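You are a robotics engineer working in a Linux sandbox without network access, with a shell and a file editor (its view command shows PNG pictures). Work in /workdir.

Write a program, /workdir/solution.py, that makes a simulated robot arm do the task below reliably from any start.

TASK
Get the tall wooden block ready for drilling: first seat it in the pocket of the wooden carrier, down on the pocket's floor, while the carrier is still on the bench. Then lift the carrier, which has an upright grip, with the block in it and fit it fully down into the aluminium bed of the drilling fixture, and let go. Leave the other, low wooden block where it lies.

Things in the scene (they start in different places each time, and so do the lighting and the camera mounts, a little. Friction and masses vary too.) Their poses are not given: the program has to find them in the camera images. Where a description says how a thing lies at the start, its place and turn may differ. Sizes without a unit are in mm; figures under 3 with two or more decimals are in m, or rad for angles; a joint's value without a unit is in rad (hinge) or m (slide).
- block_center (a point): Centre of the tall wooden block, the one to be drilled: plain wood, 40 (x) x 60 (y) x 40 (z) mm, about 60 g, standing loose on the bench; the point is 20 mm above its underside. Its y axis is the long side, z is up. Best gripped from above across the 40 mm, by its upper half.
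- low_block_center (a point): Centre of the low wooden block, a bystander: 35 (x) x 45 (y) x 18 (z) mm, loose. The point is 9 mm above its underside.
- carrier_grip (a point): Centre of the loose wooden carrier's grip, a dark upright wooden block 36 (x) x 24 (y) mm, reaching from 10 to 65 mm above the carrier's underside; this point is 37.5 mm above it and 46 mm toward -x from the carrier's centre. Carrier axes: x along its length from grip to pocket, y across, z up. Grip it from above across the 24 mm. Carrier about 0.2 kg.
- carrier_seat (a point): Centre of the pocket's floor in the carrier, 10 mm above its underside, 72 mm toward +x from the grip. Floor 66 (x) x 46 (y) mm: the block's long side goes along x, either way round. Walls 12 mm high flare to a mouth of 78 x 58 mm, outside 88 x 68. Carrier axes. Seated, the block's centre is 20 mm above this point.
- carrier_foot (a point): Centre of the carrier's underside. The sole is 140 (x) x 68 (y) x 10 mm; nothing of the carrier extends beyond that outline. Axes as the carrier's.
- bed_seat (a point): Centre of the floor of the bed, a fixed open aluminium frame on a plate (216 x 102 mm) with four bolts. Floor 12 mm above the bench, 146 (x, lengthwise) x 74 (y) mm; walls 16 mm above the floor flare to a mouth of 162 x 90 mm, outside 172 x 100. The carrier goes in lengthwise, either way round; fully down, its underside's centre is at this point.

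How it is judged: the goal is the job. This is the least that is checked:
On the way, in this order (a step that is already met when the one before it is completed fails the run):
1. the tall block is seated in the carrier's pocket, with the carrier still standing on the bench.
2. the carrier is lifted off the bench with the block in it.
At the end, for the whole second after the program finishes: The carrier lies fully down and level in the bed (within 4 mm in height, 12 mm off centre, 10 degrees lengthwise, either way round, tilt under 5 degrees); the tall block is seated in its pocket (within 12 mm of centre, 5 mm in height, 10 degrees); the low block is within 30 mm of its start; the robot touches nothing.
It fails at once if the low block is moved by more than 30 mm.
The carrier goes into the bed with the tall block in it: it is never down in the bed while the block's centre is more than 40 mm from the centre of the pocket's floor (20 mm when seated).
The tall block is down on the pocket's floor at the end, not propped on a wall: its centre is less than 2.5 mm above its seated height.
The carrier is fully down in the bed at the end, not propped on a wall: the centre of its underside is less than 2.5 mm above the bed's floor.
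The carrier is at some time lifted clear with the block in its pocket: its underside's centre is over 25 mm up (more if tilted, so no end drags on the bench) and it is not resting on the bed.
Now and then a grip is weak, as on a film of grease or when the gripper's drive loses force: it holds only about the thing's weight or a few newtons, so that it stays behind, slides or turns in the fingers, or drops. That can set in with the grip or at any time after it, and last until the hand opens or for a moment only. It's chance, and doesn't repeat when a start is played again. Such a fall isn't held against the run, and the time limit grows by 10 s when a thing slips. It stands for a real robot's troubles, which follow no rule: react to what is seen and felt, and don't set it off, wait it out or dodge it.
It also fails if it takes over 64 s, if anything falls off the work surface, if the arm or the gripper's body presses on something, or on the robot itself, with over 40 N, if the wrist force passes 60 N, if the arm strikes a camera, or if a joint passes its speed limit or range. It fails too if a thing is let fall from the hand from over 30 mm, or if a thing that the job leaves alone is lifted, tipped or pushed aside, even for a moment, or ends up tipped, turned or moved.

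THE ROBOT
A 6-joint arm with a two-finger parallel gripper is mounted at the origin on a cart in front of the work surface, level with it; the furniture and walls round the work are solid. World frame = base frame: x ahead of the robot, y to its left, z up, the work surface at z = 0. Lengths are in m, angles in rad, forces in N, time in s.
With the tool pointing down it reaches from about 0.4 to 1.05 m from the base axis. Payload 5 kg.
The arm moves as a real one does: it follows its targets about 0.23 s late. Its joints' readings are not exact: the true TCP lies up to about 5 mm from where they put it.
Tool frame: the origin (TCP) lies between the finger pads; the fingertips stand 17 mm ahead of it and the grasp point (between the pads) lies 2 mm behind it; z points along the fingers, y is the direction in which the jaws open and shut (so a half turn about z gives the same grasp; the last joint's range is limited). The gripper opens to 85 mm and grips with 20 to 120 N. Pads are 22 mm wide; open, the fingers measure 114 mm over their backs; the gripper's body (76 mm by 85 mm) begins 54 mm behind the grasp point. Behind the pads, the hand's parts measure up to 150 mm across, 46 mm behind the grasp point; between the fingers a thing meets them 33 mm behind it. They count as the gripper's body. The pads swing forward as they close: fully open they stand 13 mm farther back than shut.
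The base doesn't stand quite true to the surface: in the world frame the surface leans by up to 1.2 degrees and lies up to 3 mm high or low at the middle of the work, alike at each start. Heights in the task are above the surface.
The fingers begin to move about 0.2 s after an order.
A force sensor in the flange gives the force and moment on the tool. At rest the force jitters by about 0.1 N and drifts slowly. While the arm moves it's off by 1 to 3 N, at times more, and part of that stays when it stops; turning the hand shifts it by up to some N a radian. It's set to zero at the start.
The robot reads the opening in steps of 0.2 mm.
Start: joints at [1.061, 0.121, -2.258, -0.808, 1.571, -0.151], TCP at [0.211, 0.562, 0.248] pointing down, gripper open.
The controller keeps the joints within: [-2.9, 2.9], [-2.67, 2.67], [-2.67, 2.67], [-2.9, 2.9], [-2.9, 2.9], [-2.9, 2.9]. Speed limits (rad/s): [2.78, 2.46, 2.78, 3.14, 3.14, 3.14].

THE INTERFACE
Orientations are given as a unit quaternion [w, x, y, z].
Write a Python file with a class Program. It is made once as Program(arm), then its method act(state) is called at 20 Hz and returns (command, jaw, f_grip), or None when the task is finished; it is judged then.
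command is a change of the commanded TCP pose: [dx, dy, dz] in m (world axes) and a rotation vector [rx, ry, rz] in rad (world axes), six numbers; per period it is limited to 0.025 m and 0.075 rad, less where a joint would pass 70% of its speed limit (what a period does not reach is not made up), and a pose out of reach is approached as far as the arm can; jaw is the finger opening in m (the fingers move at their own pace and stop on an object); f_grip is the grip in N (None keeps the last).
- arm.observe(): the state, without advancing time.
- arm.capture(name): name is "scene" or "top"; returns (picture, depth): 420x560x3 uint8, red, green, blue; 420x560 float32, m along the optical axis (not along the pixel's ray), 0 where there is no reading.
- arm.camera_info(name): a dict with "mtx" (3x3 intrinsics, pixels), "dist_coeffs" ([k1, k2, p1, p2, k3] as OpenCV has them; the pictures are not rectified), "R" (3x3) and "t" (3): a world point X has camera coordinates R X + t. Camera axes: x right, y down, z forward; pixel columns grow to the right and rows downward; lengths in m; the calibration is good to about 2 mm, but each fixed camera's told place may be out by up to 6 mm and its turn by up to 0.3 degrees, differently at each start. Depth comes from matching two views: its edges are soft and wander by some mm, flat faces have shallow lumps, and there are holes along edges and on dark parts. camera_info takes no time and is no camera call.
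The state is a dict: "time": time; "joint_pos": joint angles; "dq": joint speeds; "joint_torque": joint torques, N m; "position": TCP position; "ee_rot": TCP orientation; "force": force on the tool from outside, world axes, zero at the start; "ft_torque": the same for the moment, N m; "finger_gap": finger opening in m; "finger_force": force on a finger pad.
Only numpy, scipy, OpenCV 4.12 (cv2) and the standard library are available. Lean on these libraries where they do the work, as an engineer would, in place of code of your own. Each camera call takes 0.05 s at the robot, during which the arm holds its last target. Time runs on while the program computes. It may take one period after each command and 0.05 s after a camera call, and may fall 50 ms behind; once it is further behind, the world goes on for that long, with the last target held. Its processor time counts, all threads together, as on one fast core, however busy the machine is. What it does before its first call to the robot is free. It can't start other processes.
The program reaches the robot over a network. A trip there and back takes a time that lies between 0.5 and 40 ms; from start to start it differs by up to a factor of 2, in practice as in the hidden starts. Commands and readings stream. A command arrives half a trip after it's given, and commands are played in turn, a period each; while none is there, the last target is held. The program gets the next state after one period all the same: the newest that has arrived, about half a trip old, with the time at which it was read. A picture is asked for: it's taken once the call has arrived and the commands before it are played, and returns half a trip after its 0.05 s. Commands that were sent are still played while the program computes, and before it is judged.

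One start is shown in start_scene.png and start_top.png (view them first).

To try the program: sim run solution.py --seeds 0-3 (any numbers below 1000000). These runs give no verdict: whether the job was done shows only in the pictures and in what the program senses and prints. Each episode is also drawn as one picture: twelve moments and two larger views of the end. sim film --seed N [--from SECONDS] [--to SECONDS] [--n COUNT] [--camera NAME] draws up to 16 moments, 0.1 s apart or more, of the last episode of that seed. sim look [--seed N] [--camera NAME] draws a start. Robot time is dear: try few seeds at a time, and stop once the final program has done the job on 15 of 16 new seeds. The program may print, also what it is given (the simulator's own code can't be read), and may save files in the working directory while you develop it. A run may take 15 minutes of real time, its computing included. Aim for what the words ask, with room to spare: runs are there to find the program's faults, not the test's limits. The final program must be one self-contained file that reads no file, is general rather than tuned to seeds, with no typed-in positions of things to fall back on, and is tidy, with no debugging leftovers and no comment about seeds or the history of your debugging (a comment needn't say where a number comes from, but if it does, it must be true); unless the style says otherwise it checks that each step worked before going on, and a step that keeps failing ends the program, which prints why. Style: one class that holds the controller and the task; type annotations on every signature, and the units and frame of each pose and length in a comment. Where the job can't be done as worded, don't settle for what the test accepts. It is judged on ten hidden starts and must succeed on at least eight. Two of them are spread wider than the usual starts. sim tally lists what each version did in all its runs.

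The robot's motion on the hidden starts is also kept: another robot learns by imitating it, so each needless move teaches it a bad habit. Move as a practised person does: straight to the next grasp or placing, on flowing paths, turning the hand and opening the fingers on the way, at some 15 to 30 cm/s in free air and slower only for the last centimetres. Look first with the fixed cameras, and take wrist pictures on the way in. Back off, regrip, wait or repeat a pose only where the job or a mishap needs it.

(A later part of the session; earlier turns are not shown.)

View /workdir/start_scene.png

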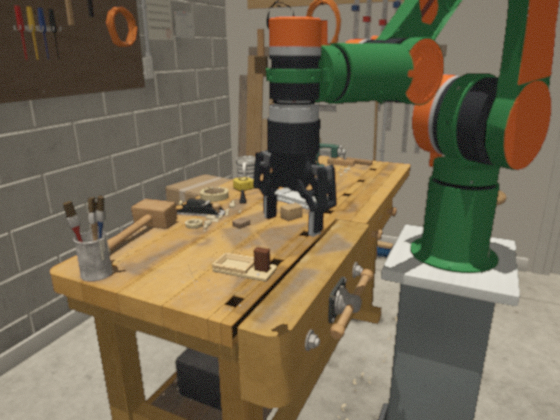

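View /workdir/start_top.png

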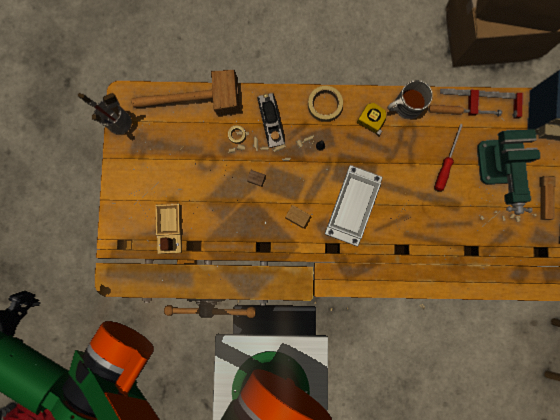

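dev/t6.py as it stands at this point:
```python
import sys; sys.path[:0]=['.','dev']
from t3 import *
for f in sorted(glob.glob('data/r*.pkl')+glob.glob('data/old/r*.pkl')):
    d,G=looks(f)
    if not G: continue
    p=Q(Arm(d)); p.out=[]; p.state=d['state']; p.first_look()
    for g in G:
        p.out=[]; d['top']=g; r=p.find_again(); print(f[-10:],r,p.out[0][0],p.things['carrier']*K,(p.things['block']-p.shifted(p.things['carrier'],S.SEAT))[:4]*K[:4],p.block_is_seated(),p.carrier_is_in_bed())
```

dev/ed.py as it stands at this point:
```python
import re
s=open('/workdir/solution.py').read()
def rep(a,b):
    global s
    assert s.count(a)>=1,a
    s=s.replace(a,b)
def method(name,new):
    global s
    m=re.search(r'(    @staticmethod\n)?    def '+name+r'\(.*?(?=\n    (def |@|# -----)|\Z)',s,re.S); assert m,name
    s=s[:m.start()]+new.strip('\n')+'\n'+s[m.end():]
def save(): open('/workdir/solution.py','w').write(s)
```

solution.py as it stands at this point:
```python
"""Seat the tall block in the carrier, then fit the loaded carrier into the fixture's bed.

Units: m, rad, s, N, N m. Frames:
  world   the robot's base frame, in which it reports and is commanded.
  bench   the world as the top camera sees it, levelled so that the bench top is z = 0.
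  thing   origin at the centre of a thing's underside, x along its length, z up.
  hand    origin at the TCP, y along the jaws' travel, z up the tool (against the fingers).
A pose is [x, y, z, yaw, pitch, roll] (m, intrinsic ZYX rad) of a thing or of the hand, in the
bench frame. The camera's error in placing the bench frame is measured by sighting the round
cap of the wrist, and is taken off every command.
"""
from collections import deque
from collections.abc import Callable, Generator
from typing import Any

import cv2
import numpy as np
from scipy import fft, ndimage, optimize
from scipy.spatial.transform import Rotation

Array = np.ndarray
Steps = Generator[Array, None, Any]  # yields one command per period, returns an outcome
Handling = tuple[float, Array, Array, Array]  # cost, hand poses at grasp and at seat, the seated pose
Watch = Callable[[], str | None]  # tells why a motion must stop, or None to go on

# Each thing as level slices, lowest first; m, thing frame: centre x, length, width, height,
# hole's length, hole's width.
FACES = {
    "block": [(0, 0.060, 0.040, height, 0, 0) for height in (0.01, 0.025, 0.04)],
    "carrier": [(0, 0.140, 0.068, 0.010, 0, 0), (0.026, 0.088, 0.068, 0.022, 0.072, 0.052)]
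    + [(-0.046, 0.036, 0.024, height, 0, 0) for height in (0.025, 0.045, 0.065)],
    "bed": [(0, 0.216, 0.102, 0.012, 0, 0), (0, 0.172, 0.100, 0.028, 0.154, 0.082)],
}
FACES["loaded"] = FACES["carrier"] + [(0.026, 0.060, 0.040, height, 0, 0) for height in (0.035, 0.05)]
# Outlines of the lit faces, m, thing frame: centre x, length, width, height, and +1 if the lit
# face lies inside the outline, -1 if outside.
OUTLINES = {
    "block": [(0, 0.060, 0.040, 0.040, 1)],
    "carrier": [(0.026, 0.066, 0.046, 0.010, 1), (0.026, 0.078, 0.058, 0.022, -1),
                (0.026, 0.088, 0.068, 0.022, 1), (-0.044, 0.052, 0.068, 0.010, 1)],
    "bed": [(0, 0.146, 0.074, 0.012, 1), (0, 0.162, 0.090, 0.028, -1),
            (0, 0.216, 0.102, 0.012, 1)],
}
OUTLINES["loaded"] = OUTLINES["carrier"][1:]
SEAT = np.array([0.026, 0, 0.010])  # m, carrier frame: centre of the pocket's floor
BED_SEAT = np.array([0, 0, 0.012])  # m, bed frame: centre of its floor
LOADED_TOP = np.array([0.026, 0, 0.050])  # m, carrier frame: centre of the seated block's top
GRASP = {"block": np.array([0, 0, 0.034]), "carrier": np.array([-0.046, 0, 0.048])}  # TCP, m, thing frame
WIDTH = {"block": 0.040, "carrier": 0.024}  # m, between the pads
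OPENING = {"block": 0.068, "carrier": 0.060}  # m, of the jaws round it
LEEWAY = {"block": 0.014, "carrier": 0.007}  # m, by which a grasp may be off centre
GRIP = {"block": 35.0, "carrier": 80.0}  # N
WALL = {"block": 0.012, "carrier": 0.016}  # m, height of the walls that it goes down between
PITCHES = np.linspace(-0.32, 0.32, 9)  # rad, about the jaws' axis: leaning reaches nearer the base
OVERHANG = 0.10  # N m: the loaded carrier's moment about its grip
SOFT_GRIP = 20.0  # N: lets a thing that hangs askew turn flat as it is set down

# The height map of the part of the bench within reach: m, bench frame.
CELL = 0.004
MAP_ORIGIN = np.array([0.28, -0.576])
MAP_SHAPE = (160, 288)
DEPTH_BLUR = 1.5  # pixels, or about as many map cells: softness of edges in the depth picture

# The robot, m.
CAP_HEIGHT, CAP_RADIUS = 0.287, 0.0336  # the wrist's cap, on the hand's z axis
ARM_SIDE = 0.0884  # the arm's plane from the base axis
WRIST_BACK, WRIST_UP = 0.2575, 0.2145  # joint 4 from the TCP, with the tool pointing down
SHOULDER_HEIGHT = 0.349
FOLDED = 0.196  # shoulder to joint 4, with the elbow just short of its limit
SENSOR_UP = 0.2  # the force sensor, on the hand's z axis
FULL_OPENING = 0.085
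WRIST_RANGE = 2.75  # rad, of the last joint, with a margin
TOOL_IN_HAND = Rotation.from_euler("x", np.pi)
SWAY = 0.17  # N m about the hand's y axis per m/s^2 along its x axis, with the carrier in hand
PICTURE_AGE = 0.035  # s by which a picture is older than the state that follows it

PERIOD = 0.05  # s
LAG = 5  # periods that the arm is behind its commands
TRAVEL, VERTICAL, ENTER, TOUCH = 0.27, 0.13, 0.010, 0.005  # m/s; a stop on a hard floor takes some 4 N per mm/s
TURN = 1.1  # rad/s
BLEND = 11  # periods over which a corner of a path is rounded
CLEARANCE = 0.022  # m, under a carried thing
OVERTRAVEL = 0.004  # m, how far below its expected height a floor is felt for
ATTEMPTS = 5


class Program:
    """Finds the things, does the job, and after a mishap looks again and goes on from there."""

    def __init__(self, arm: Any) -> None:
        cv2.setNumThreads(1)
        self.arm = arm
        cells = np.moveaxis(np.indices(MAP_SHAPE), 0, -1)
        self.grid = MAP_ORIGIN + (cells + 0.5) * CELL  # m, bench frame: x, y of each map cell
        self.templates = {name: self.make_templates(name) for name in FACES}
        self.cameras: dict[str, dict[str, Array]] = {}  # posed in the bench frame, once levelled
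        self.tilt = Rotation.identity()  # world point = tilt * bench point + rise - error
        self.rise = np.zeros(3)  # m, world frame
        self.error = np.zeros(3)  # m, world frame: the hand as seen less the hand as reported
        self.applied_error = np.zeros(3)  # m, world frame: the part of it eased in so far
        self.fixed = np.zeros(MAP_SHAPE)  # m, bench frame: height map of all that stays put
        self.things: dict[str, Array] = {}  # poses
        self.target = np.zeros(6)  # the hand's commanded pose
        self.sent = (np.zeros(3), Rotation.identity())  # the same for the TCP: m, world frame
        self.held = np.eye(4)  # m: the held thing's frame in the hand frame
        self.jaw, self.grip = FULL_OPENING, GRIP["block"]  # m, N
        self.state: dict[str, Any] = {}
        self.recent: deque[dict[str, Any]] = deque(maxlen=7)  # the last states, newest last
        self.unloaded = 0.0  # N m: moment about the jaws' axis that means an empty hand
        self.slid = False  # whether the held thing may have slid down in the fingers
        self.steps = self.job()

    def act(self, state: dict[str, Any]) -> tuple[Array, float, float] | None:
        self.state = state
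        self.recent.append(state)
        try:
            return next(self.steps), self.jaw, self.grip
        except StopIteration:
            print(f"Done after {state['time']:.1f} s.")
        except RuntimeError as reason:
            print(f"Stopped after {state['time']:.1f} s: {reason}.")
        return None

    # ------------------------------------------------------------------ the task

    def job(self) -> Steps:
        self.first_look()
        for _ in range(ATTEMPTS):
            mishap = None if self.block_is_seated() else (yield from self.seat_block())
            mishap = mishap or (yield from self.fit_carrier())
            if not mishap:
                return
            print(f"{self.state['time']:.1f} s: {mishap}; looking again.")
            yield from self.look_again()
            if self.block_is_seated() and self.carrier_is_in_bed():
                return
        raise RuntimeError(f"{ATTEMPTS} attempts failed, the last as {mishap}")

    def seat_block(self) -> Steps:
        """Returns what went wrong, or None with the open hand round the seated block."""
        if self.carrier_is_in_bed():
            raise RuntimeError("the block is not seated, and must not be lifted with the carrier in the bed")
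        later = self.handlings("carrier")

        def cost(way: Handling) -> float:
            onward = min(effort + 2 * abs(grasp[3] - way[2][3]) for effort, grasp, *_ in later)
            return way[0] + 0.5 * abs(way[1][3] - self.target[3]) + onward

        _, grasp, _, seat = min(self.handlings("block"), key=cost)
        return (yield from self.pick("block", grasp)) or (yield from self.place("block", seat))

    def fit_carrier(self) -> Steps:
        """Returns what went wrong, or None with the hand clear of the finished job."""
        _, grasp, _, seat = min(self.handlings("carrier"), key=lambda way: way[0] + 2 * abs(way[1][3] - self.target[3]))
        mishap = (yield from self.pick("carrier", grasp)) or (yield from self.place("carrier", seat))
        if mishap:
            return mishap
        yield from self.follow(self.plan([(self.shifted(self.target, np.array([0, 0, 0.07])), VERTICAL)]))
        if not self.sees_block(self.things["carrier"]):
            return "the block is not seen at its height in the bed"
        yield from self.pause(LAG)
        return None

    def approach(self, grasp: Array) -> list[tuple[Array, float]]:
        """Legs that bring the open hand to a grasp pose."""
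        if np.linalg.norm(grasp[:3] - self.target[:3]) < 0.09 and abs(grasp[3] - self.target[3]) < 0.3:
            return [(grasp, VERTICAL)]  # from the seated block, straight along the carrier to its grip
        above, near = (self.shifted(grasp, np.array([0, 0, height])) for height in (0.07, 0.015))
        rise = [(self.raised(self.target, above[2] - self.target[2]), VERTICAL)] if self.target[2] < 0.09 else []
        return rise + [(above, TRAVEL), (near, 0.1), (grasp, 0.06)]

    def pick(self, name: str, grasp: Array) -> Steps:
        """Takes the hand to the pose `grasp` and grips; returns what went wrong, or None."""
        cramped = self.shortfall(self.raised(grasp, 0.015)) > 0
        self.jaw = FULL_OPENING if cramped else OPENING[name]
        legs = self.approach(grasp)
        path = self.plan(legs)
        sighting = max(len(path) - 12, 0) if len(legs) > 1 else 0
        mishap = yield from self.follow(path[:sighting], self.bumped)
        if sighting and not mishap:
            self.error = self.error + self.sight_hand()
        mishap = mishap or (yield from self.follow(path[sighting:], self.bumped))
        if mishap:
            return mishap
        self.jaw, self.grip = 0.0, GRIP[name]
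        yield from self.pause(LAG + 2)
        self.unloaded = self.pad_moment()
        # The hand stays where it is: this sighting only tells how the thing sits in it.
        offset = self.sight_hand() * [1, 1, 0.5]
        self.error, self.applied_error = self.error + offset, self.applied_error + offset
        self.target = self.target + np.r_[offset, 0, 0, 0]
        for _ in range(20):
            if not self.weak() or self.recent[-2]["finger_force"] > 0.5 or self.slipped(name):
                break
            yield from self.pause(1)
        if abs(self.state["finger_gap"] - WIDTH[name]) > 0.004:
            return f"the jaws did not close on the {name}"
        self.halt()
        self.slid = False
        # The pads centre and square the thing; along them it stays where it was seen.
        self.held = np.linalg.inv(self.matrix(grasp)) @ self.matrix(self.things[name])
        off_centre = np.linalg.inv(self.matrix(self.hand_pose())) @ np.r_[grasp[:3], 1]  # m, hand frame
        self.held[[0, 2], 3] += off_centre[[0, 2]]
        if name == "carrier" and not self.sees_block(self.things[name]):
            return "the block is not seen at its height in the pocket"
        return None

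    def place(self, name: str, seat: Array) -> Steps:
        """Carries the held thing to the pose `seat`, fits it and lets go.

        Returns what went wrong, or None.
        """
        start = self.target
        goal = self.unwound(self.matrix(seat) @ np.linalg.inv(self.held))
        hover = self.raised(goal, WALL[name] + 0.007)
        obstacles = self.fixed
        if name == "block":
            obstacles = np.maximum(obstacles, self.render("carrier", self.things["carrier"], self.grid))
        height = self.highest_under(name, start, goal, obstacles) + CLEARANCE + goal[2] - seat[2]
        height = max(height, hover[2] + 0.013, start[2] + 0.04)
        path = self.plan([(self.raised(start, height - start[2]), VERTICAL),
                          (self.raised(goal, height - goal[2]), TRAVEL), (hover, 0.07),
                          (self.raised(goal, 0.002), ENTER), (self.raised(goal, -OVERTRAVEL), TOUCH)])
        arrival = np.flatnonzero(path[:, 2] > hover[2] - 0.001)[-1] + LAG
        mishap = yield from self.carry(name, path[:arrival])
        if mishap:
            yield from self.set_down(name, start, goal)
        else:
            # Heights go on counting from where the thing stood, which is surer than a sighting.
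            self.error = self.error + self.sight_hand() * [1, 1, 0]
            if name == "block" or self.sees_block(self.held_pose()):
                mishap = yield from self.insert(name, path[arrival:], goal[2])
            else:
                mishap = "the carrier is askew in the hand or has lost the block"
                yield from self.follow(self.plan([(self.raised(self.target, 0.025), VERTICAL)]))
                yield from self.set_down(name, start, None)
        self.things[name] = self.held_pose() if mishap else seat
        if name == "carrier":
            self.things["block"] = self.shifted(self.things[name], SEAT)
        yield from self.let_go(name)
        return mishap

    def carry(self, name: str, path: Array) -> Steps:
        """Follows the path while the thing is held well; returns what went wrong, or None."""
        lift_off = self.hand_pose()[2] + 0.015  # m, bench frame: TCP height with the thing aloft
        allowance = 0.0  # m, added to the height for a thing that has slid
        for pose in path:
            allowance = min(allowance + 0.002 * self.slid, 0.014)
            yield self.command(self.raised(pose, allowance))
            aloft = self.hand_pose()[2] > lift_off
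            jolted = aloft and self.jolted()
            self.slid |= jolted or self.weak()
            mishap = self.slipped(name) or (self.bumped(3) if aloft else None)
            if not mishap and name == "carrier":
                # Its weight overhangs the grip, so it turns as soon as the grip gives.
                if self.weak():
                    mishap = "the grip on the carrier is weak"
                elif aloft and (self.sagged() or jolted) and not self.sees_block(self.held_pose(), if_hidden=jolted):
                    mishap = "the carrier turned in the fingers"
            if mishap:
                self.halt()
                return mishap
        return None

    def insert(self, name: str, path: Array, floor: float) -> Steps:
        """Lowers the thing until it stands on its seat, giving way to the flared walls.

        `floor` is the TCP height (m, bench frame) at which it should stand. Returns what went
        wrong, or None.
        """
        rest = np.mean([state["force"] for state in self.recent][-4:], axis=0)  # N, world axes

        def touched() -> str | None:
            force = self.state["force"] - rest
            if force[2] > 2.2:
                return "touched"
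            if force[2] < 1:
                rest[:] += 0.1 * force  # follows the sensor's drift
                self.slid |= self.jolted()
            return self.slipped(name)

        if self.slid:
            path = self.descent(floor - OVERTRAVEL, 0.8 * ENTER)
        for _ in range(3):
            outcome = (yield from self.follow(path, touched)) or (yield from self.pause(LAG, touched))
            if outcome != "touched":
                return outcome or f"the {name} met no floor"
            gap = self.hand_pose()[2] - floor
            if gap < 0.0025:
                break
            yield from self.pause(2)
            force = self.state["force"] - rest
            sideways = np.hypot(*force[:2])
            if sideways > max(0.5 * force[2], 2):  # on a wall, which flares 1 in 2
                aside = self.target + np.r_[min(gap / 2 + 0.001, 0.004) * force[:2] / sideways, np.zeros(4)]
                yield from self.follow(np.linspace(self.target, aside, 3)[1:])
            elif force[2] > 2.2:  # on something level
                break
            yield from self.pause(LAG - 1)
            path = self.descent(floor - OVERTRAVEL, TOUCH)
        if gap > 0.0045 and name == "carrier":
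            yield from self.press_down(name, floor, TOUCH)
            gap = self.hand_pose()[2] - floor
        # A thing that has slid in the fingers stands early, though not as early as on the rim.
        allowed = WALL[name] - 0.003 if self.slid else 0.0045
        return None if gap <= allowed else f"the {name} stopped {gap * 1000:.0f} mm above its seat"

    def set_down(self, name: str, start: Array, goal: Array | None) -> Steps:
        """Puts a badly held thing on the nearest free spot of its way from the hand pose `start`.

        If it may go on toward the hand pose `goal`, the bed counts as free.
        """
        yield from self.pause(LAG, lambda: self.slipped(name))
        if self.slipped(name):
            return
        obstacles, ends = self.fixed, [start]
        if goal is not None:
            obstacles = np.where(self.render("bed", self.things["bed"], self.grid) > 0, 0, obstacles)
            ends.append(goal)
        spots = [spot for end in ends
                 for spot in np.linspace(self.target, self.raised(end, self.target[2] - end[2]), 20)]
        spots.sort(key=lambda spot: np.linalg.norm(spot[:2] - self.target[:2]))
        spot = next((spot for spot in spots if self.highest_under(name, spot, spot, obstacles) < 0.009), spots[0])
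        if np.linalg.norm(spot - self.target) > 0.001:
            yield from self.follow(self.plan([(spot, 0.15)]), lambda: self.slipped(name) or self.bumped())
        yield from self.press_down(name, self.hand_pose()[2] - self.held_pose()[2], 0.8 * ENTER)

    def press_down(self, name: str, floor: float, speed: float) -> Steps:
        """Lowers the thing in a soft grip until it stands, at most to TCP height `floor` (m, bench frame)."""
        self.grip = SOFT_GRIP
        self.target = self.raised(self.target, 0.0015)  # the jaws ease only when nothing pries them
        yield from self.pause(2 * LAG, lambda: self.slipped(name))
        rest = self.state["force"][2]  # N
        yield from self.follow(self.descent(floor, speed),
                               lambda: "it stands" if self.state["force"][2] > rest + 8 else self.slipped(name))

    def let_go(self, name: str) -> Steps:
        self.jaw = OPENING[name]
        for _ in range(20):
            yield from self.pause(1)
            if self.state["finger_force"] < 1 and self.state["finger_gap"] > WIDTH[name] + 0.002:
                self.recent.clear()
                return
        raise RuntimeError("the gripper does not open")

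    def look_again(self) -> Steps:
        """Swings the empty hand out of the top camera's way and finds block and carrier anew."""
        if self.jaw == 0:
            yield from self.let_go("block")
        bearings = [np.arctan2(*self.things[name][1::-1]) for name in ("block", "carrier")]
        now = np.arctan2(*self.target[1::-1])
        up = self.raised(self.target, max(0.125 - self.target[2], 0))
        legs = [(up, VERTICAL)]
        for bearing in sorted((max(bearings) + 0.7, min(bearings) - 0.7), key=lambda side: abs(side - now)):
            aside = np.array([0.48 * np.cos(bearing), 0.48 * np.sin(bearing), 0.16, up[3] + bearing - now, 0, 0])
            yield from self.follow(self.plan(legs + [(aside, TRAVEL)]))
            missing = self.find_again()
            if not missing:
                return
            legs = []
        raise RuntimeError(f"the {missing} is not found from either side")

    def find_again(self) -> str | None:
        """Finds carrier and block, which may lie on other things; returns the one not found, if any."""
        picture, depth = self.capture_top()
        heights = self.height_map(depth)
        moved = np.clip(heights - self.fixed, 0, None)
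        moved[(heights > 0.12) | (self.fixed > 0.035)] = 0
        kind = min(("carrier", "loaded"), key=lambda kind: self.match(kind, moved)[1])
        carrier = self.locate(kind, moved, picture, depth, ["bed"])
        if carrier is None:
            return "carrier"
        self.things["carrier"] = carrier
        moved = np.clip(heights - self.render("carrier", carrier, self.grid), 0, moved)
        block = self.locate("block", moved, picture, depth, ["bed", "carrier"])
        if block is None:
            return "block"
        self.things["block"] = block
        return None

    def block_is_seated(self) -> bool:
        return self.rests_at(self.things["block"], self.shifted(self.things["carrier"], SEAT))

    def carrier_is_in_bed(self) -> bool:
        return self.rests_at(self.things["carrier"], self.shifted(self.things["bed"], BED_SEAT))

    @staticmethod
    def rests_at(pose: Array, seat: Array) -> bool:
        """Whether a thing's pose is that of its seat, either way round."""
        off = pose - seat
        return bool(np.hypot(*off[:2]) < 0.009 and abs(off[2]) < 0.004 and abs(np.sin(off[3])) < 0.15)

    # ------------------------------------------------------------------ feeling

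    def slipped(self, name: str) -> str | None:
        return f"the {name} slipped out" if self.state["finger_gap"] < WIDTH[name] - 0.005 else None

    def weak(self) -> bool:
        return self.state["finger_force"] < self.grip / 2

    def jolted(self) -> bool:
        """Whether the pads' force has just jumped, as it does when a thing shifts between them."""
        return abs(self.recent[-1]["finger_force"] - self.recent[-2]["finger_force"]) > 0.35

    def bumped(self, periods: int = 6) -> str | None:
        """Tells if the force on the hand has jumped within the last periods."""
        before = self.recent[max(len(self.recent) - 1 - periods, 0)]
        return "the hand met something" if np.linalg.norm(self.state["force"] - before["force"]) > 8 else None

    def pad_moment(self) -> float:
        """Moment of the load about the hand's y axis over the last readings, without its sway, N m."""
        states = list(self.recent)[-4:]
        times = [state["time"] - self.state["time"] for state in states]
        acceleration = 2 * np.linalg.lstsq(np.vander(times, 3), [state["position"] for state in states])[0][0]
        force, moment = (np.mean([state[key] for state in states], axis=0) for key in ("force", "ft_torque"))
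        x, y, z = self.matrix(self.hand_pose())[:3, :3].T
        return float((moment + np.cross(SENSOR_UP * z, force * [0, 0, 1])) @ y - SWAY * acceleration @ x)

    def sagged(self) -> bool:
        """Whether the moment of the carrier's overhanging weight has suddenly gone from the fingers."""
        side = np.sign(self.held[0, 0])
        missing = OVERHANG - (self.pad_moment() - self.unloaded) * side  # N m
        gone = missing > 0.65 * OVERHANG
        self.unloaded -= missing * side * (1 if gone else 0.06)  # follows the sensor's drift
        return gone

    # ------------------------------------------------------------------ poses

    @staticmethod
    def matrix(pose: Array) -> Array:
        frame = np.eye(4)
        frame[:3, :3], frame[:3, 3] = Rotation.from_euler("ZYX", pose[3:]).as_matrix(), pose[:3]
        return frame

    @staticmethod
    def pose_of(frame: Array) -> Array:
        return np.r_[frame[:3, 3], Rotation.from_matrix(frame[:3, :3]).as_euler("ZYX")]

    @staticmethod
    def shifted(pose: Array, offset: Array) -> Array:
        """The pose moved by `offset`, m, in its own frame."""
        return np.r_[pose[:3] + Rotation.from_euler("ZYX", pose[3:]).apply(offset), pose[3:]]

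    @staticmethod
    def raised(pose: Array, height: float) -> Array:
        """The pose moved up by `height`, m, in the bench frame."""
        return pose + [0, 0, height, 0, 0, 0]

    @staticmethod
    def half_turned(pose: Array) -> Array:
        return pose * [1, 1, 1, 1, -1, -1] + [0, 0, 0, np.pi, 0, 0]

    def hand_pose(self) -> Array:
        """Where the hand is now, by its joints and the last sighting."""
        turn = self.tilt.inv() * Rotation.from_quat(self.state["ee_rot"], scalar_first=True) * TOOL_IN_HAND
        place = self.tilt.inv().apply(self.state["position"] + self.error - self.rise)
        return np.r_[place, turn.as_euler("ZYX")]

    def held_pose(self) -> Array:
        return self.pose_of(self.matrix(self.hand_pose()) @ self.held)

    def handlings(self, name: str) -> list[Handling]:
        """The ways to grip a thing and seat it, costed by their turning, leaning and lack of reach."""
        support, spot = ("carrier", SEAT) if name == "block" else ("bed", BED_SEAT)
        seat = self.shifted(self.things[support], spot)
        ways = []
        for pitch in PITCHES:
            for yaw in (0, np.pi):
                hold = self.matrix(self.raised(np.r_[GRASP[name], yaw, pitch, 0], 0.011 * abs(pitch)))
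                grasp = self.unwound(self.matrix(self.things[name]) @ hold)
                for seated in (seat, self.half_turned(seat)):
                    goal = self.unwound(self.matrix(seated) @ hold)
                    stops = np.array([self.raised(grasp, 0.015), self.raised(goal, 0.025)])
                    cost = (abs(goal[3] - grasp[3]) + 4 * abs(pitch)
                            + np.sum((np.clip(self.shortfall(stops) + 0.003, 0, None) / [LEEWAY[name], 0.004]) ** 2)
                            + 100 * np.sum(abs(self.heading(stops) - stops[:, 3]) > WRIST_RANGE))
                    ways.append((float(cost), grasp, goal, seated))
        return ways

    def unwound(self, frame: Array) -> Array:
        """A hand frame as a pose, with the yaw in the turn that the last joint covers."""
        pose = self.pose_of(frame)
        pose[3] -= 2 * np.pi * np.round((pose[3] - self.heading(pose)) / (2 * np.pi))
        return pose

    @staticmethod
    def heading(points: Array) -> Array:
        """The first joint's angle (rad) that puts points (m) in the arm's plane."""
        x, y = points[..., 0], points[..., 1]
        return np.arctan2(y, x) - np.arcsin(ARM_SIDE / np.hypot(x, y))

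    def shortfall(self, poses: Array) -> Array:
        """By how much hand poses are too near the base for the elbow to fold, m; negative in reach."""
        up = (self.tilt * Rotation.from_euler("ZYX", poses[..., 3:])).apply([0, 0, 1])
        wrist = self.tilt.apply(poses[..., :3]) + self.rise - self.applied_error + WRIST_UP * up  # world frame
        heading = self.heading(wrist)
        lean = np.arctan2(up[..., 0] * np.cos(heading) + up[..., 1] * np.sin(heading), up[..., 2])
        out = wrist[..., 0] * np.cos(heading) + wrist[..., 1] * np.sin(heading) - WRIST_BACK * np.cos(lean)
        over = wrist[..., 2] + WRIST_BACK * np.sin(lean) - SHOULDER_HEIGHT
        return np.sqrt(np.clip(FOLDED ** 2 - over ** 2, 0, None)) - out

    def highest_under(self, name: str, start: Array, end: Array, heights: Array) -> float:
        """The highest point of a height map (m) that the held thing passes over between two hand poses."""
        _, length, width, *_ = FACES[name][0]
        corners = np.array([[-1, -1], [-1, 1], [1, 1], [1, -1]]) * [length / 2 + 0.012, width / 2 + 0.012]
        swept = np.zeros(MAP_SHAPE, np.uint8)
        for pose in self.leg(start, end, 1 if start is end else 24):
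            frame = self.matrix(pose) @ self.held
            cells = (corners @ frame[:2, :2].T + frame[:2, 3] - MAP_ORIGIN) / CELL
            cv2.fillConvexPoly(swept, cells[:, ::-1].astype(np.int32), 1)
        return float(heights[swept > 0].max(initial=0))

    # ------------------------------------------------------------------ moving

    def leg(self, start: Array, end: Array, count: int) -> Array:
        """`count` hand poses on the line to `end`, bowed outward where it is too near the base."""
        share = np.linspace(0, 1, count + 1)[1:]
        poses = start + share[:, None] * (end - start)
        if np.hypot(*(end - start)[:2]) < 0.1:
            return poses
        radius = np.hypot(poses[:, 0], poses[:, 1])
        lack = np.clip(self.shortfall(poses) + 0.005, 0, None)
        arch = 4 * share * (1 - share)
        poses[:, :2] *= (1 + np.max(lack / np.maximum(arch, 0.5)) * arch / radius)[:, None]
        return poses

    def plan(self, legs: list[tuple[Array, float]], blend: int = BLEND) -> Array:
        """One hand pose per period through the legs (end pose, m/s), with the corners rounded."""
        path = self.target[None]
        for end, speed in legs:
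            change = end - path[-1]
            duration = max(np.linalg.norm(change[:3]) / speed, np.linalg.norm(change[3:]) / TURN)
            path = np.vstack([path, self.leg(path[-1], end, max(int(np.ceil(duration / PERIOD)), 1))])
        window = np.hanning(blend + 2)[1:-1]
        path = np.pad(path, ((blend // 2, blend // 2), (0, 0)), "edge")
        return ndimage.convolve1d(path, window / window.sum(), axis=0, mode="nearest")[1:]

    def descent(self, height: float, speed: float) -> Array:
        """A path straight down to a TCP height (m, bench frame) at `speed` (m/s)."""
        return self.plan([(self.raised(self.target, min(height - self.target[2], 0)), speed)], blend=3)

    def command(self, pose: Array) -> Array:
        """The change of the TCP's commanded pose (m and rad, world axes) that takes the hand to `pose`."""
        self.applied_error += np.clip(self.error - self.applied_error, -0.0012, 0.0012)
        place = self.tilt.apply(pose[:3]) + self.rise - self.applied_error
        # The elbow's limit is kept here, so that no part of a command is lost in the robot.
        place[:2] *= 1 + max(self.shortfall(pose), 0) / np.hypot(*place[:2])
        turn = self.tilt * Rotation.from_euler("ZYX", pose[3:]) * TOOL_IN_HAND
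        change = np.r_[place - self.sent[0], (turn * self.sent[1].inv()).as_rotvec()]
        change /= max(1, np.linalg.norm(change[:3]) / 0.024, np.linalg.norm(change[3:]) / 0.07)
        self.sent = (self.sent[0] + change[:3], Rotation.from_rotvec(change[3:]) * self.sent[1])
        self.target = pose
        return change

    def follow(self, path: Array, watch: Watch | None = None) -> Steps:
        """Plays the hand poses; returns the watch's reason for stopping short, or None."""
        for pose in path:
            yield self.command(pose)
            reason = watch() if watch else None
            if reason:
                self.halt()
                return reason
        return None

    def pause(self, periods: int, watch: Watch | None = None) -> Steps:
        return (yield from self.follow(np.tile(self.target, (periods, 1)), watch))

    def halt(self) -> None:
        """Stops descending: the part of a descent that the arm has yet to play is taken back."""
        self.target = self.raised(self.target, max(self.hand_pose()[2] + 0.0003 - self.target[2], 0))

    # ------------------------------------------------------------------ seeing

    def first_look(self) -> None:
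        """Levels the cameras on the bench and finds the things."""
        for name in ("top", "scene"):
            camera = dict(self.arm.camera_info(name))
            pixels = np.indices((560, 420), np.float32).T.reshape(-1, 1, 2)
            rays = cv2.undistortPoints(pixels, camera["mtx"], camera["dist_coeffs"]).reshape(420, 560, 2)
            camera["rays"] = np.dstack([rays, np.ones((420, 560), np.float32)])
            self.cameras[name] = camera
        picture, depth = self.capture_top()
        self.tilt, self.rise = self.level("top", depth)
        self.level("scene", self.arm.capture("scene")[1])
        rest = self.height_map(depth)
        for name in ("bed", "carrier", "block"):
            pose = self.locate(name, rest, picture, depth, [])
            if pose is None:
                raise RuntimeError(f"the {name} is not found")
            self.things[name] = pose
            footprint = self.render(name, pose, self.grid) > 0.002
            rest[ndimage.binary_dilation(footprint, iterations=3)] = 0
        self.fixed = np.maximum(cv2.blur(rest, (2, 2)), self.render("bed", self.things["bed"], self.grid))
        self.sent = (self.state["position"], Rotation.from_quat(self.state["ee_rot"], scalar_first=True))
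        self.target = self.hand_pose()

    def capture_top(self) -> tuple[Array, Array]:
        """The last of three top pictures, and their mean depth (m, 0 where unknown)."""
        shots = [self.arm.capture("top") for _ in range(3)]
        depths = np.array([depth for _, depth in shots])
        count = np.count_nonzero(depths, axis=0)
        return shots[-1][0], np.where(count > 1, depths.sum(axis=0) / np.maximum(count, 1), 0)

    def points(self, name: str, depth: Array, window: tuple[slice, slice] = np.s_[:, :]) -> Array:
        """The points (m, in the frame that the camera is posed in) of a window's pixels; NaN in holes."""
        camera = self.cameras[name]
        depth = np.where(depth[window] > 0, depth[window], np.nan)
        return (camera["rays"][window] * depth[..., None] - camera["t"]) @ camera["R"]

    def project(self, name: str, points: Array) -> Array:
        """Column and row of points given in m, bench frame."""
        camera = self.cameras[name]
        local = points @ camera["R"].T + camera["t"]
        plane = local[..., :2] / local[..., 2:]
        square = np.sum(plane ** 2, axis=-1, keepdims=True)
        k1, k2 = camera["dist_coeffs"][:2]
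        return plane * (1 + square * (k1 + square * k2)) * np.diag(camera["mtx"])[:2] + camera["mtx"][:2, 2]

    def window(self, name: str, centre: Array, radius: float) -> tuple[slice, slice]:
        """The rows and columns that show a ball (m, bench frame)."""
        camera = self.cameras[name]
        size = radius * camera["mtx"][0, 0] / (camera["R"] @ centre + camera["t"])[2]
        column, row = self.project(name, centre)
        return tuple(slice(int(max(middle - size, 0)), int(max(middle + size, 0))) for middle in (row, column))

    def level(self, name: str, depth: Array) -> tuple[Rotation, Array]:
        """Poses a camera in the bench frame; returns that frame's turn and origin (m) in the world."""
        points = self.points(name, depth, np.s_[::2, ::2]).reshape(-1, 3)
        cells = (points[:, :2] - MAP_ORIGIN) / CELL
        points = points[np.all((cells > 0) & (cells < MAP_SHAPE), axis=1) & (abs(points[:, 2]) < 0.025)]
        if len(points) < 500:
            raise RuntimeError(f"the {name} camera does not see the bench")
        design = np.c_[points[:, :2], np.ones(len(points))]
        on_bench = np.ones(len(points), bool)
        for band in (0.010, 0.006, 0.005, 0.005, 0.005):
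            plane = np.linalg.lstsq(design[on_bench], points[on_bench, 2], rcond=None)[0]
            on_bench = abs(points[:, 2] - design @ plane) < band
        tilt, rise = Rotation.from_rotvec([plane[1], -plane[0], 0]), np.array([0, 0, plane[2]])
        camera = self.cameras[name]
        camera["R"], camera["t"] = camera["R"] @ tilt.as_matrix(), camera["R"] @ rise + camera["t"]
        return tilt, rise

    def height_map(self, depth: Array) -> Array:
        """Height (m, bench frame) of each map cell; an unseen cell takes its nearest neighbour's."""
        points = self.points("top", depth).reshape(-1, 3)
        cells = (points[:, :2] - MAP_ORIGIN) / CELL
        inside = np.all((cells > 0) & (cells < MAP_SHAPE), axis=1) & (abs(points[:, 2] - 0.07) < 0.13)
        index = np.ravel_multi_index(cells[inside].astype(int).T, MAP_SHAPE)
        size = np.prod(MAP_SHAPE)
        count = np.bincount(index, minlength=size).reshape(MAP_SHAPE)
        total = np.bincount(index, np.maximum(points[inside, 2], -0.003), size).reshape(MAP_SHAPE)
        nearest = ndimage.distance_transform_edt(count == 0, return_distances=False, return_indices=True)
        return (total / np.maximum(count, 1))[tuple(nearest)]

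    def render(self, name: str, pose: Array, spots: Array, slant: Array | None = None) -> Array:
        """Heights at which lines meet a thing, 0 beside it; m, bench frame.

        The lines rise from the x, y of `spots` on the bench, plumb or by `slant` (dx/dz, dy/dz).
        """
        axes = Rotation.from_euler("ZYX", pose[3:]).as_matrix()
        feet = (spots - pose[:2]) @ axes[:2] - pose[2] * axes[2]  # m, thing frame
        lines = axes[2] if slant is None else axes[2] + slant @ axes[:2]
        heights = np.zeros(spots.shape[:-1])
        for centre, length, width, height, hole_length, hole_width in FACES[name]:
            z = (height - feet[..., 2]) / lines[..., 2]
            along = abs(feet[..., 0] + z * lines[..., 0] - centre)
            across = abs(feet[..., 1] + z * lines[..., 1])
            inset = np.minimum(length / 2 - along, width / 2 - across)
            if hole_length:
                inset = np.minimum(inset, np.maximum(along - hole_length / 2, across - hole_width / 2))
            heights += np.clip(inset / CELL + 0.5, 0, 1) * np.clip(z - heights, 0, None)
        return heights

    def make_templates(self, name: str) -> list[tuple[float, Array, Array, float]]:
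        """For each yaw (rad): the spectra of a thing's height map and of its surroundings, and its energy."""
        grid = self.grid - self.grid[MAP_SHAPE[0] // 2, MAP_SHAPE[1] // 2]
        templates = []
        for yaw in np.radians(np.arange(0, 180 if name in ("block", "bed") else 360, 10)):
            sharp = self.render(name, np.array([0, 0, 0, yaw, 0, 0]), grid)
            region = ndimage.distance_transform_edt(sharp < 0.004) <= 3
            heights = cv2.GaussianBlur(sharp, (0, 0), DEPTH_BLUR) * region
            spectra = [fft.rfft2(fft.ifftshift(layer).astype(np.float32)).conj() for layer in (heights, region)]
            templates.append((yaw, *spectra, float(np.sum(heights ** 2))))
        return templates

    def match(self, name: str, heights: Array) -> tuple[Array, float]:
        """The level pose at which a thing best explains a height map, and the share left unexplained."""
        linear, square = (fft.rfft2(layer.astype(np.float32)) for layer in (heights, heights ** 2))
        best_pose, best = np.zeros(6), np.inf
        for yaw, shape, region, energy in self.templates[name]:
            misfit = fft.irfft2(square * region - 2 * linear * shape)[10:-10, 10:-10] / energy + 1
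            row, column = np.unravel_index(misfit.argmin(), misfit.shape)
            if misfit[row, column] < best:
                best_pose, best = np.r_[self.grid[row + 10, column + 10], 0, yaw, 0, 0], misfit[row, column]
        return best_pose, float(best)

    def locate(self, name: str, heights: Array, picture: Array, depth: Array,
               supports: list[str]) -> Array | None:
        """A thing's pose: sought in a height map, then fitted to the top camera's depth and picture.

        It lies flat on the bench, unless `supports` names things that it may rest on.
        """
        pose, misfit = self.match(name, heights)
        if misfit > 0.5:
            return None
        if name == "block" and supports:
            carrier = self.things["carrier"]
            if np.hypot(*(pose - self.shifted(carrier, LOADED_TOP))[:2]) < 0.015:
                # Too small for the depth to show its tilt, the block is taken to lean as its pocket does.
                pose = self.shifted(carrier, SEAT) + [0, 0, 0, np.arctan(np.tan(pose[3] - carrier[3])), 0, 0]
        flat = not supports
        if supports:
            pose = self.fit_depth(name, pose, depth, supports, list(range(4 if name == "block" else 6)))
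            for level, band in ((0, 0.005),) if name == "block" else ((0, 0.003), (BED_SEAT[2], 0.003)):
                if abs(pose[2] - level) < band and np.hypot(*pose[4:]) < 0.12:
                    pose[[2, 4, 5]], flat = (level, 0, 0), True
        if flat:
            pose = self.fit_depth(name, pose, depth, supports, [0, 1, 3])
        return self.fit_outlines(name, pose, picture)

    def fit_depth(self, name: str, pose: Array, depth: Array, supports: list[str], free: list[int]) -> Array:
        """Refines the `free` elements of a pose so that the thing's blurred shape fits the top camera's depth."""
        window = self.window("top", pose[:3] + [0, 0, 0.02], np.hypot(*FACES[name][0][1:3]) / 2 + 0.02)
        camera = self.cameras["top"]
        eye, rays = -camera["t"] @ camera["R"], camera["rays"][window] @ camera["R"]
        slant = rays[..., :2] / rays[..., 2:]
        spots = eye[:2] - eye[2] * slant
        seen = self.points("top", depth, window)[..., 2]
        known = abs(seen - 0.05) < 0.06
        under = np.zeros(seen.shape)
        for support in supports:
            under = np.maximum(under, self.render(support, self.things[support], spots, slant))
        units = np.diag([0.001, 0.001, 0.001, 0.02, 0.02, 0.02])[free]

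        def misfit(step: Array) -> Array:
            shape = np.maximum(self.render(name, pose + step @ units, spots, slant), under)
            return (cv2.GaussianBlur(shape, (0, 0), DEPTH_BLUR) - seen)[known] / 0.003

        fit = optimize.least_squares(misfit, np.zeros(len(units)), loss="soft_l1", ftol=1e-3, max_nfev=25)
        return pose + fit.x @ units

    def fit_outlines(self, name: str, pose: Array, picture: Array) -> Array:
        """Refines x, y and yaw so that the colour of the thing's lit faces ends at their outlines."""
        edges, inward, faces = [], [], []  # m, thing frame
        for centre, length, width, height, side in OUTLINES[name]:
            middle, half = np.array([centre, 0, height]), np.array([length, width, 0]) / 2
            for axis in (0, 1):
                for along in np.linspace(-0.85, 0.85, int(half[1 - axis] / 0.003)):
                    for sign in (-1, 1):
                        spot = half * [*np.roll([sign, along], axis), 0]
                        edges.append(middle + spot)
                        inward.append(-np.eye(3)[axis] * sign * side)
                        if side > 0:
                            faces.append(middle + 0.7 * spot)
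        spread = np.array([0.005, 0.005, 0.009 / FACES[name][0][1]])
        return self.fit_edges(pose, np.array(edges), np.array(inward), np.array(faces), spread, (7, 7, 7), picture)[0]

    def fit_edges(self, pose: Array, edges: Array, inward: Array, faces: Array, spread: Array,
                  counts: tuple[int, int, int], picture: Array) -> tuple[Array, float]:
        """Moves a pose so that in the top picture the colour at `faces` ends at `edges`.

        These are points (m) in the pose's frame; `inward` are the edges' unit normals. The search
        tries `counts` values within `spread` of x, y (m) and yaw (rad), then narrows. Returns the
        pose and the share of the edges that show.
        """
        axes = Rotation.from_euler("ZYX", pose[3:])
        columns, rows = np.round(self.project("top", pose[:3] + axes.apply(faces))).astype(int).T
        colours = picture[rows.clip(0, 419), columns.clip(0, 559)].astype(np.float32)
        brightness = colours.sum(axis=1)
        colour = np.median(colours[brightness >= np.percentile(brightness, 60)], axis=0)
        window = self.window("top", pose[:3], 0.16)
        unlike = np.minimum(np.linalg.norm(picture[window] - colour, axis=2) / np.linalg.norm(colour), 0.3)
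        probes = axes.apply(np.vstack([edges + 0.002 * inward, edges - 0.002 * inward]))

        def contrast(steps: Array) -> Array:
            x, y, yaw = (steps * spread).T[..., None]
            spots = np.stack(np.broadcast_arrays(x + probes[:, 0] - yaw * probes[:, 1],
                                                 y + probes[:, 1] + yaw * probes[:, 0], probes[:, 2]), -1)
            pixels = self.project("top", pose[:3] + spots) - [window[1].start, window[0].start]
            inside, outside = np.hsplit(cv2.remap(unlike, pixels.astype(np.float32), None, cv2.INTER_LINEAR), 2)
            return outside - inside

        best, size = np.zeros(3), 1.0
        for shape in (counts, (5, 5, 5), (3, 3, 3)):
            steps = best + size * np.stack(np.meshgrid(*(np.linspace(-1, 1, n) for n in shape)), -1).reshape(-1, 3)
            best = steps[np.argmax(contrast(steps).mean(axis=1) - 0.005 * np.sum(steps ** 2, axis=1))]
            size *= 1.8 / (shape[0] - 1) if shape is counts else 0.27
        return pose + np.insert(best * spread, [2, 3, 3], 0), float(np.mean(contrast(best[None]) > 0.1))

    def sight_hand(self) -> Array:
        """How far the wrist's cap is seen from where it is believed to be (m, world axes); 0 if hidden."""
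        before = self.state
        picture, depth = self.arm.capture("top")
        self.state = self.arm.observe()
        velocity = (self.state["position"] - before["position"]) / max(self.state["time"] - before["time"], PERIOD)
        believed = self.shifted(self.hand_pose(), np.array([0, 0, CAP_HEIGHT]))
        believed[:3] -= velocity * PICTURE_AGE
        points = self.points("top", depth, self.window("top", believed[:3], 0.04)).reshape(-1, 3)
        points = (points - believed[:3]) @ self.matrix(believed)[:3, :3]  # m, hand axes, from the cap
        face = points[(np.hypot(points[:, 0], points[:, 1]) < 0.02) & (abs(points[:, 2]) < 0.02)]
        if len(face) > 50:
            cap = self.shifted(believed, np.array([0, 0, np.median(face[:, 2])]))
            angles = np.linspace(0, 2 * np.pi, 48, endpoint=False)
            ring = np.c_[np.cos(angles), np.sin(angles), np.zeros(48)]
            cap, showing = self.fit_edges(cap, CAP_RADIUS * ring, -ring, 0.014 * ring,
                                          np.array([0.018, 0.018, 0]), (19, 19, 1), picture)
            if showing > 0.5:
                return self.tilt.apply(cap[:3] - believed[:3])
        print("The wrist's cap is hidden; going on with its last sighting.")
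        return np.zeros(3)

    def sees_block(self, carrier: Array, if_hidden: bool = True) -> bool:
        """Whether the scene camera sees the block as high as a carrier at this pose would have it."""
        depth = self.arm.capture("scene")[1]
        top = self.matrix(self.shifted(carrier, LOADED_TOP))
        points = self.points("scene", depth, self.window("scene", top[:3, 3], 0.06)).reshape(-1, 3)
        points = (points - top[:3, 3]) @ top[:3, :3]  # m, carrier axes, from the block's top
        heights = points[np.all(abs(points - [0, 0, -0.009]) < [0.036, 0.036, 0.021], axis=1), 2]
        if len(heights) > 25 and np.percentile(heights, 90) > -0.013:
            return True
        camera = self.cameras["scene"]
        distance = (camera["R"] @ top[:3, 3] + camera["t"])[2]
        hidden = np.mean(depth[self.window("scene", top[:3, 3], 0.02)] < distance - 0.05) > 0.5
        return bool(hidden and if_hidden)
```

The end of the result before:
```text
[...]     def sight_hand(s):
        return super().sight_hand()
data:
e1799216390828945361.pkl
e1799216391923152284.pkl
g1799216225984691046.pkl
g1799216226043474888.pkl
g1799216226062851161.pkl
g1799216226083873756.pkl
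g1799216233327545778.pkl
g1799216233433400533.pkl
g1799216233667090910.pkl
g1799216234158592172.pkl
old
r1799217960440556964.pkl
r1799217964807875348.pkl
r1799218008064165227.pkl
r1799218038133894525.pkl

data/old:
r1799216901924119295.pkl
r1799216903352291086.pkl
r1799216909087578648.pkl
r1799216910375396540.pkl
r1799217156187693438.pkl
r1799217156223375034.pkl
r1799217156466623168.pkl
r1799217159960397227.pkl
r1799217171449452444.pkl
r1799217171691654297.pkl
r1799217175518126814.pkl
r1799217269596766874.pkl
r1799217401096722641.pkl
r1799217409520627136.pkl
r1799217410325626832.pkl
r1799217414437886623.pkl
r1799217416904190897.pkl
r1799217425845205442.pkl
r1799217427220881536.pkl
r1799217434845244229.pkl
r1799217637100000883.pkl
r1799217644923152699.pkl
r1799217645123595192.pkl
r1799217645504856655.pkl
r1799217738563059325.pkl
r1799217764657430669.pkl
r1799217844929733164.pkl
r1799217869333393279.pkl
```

```bash
cd /workdir && cp solution.py dev/sol_before.py && python3 dev/t6.py > dev/before.txt; cat dev/before.txt; python3 - <<'E'
import sys; sys.path.insert(0,'dev'); import ed; from ed import *
rep('''            for level, band in ((0, 0.005),) if name == "block" else ((0, 0.003), (BED_SEAT[2], 0.003)):
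                if abs(pose[2] - level) < band and np.hypot(*pose[4:]) < 0.12:
                    pose[[2, 4, 5]], flat = (level, 0, 0), True
        if flat:
            pose = self.fit_depth(name, pose, depth, supports, [0, 1, 3])
        return self.fit_outlines(name, pose, picture)
''','''            if name != "block" and abs(pose[2] - BED_SEAT[2]) < 0.007 and np.hypot(*pose[4:]) < 0.14:
                # Depth is too rough to tell, but a carrier within the outline of the bed's floor rests on no wall.
                seated = laid_flat(BED_SEAT[2])
                off = self.pose_of(np.linalg.inv(self.matrix(self.things["bed"])) @ self.matrix(seated))
                if max(abs(off[0]), abs(off[1]) + 0.07 * abs(np.sin(off[3]))) < 0.005:
                    return seated
            if abs(pose[2]) > (0.005 if name == "block" else 0.003) or np.hypot(*pose[4:]) > 0.12:
                return self.fit_outlines(name, pose, picture)
        return laid_flat(0)
''')
rep('''        flat = not supports
''','''
        def laid_flat(level: float) -> Array:
            flat = self.fit_depth(name, np.r_[pose[:2], level, pose[3], 0, 0], depth, supports, [0, 1, 3])
            return self.fit_outlines(name, flat, picture)

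''')
rep("                    return seated\n","                    return seated\n")
save()
E
python3 dev/t6.py > dev/after.txt; diff dev/before.txt dev/after.txt
```

```text
119295.pkl None loaded [557.9 278.4   0.  169.3   0.    0. ] [0.6 2.8 0.5 0.3] True False
291086.pkl None loaded [422.3 297.2   0.   91.9   0.    0. ] [ 0.8  1.8 -0.8 -0.9] True False
291086.pkl None loaded [ 574.8 -353.6   12.   344.3    0.     0. ] [2.1 0.8 0.6 2.2] True True
578648.pkl None carrier [ 549.8 -316.2    0.     8.6    0.     0. ] [ 48.2 243.9 -10.   -0.7] False False
578648.pkl None loaded [ 550.4 -318.1    0.     9.1    0.     0. ] [-1.  -3.1  2.7 -0.8] True False
578648.pkl None loaded [558.8 248.4  12.   10.9   0.    0. ] [-0.6 -2.9  2.3 -0.3] True True
396540.pkl None loaded [ 478.5 -175.     0.    29.6    0.     0. ] [-0.8 -3.   3.4 -0.1] True False
396540.pkl None loaded [531.9 299.7  12.  341.3   0.    0. ] [ 0.  -3.7  1.2 -0.7] True True
126814.pkl None loaded [ 501.6 -143.9    0.   345.3    0.     0. ] [-1.7 -0.8  2.1 -1.3] True False
627136.pkl None loaded [ 473.1 -159.1   12.   198.6    0.     0. ] [ 0.7 -0.4  1.1 -1.1] True True
626832.pkl None loaded [609.7 326.9  12.   -3.    0.    0. ] [-0.8  0.1  1.2 -0.6] True True
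886623.pkl None loaded [451.  213.8  22.5  18.1  -9.    2. ] [-1.9  0.5  1.  -0.4] True False
886623.pkl None loaded [451.  213.7  22.5  17.8  -8.3   1.4] [0.4 1.2 0.5 0.2] True False
856655.pkl None loaded [ 508.6 -259.8    0.   164.9    0.     0. ] [ 0.7 -1.2  1.6  0.1] True False
059325.pkl None loaded [557.2 233.    0.  177.4   0.    0. ] [ 2.6 -2.4  2.6 -0.4] True False
059325.pkl None loaded [ 584.4 -189.5   12.   196.1    0.     0. ] [ 2.4 -0.2  0.  -1.3] True True
430669.pkl None loaded [ 549.8 -332.7    0.    36.9    0.     0. ] [ 0.  -3.8  1.   0.7] True False
733164.pkl None loaded [630.4   8.6  11.1 195.8   1.  -18.8] [-2.  -2.6 -1.7  1.4] True False
733164.pkl None loaded [630.5   4.6  11.  196.7   1.1 -15.7] [-0.6 -3.  -1.2  0.8] True False
733164.pkl None loaded [629.2   2.6  11.2 196.8   1.9 -15.3] [-0.4 -3.6 -1.   1.2] True False
733164.pkl None loaded [630.8   1.   10.4 197.7   1.2 -14.6] [ 0.4 -3.  -1.2  0.2] True False
393279.pkl None loaded [ 418.4 -121.1   12.   180.5    0.     0. ] [-2.7 -1.5  2.2 -0.2] True True
556964.pkl None loaded [567.8 121.7   0.   80.3   0.    0. ] [ 2.6 -0.9  2.9 -1.8] True False
875348.pkl None loaded [508.5 158.5   0.  162.2   0.    0. ] [-0.9  0.8  0.2 -0.9] True False
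165227.pkl None loaded [ 399.2 -358.1   16.6   15.    -0.4   -5.8] [ 0.4 -1.2 -1.   0.3] True False
165227.pkl None loaded [ 399.3 -359.9   16.6   15.6    1.    -5.1] [-0.4 -1.  -1.8  0.2] True False
165227.pkl None loaded [ 398.6 -358.8   15.9   14.7    1.9   -4.2] [-0.8 -1.6 -1.5 -0.9] True True
894525.pkl None loaded [ 622.5 -240.1    0.   249.     0.     0. ] [-2.5  3.8  1.1 -1.1] True False
11c11
< 626832.pkl None loaded [609.7 326.9  12.   -3.    0.    0. ] [-0.8  0.1  1.2 -0.6] True True
---
> 626832.pkl None loaded [610.  325.4  12.9  -4.3  -1.8  -1.3] [ 1.6  0.7 -0.2 -0.5] True True
25,27c25,27
< 165227.pkl None loaded [ 399.2 -358.1   16.6   15.    -0.4   -5.8] [ 0.4 -1.2 -1.   0.3] True False
< 165227.pkl None loaded [ 399.3 -359.9   16.6   15.6    1.    -5.1] [-0.4 -1.  -1.8  0.2] True False
< 165227.pkl None loaded [ 398.6 -358.8   15.9   14.7    1.9   -4.2] [-0.8 -1.6 -1.5 -0.9] True True
---
> 165227.pkl None loaded [ 398.6 -357.3   12.    15.4    0.     0. ] [-0.8  2.7  4.4  0.1] False True
> 165227.pkl None loaded [ 399.4 -359.    12.    15.6    0.     0. ] [-1.   2.6  2.9  0.7] True True
> 165227.pkl None loaded [ 399.2 -358.3   12.    15.4    0.     0. ] [-0.6  1.8  2.  -0.4] True True
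```

```bash
cd /workdir && python3 - <<'E'
import sys; sys.path.insert(0,'dev'); from ed import *
rep('self.shifted(self.things["carrier"], SEAT))\n\n    def carrier_is','self.shifted(self.things["carrier"], SEAT), 0.005)\n\n    def carrier_is')
rep('self.shifted(self.things["bed"], BED_SEAT))\n\n    @static','self.shifted(self.things["bed"], BED_SEAT), 0.004)\n\n    @static')
rep('''    def rests_at(pose: Array, seat: Array) -> bool:
        """Whether a thing's pose is that of its seat, either way round."""''','''    def rests_at(pose: Array, seat: Array, doubt: float) -> bool:
        """Whether a thing's pose is that of its seat, either way round, to within `doubt` (m) in height."""''')
rep("abs(off[2]) < 0.004 and abs(np.sin","abs(off[2]) < doubt and abs(np.sin")
rep('''        _, grasp, _, seat = min(self.handlings("carrier"), key=lambda way: way[0] + 2 * abs(way[1][3] - self.target[3]))
''','''        ways = self.handlings("carrier")
        _, grasp, _, seat = min(ways, key=lambda way: way[0] + 2 * abs(way[1][3] - self.target[3]))
''')
save()
E
python3 dev/t6.py | tail -6; awk 'length>120' solution.py; python3 -m pyflakes solution.py 2>&1 | head; grep -n "lambda" solution.py; sim --help | head -30
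```

```text
556964.pkl None loaded [567.8 121.7   0.   80.3   0.    0. ] [ 2.6 -0.9  2.9 -1.8] True False
875348.pkl None loaded [508.5 158.5   0.  162.2   0.    0. ] [-0.9  0.8  0.2 -0.9] True False
165227.pkl None loaded [ 398.6 -357.3   12.    15.4    0.     0. ] [-0.8  2.7  4.4  0.1] True True
165227.pkl None loaded [ 399.4 -359.    12.    15.6    0.     0. ] [-1.   2.6  2.9  0.7] True True
165227.pkl None loaded [ 399.2 -358.3   12.    15.4    0.     0. ] [-0.6  1.8  2.  -0.4] True True
894525.pkl None loaded [ 622.5 -240.1    0.   249.     0.     0. ] [-2.5  3.8  1.1 -1.1] True False
155:        _, grasp, _, seat = min(ways, key=lambda way: way[0] + 2 * abs(way[1][3] - self.target[3]))
314:        yield from self.pause(LAG, lambda: self.slipped(name))
323:        spots.sort(key=lambda spot: np.linalg.norm(spot[:2] - self.target[:2]))
326:            yield from self.follow(self.plan([(spot, 0.15)]), lambda: self.slipped(name) or self.bumped())
333:        yield from self.pause(2 * LAG, lambda: self.slipped(name))
336:                               lambda: "it stands" if self.state["force"][2] > rest + 8 else self.slipped(name))
355:        for bearing in sorted((max(bearings) + 0.7, min(bearings) - 0.7), key=lambda side: abs(side - now)):
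370:        kind = min(("carrier", "loaded"), key=lambda kind: self.match(kind, moved)[1])
usage: sim [-h] {run,look,film,tally} ...

positional arguments:
  {run,look,film,tally}

options:
  -h, --help            show this help message and exit
```

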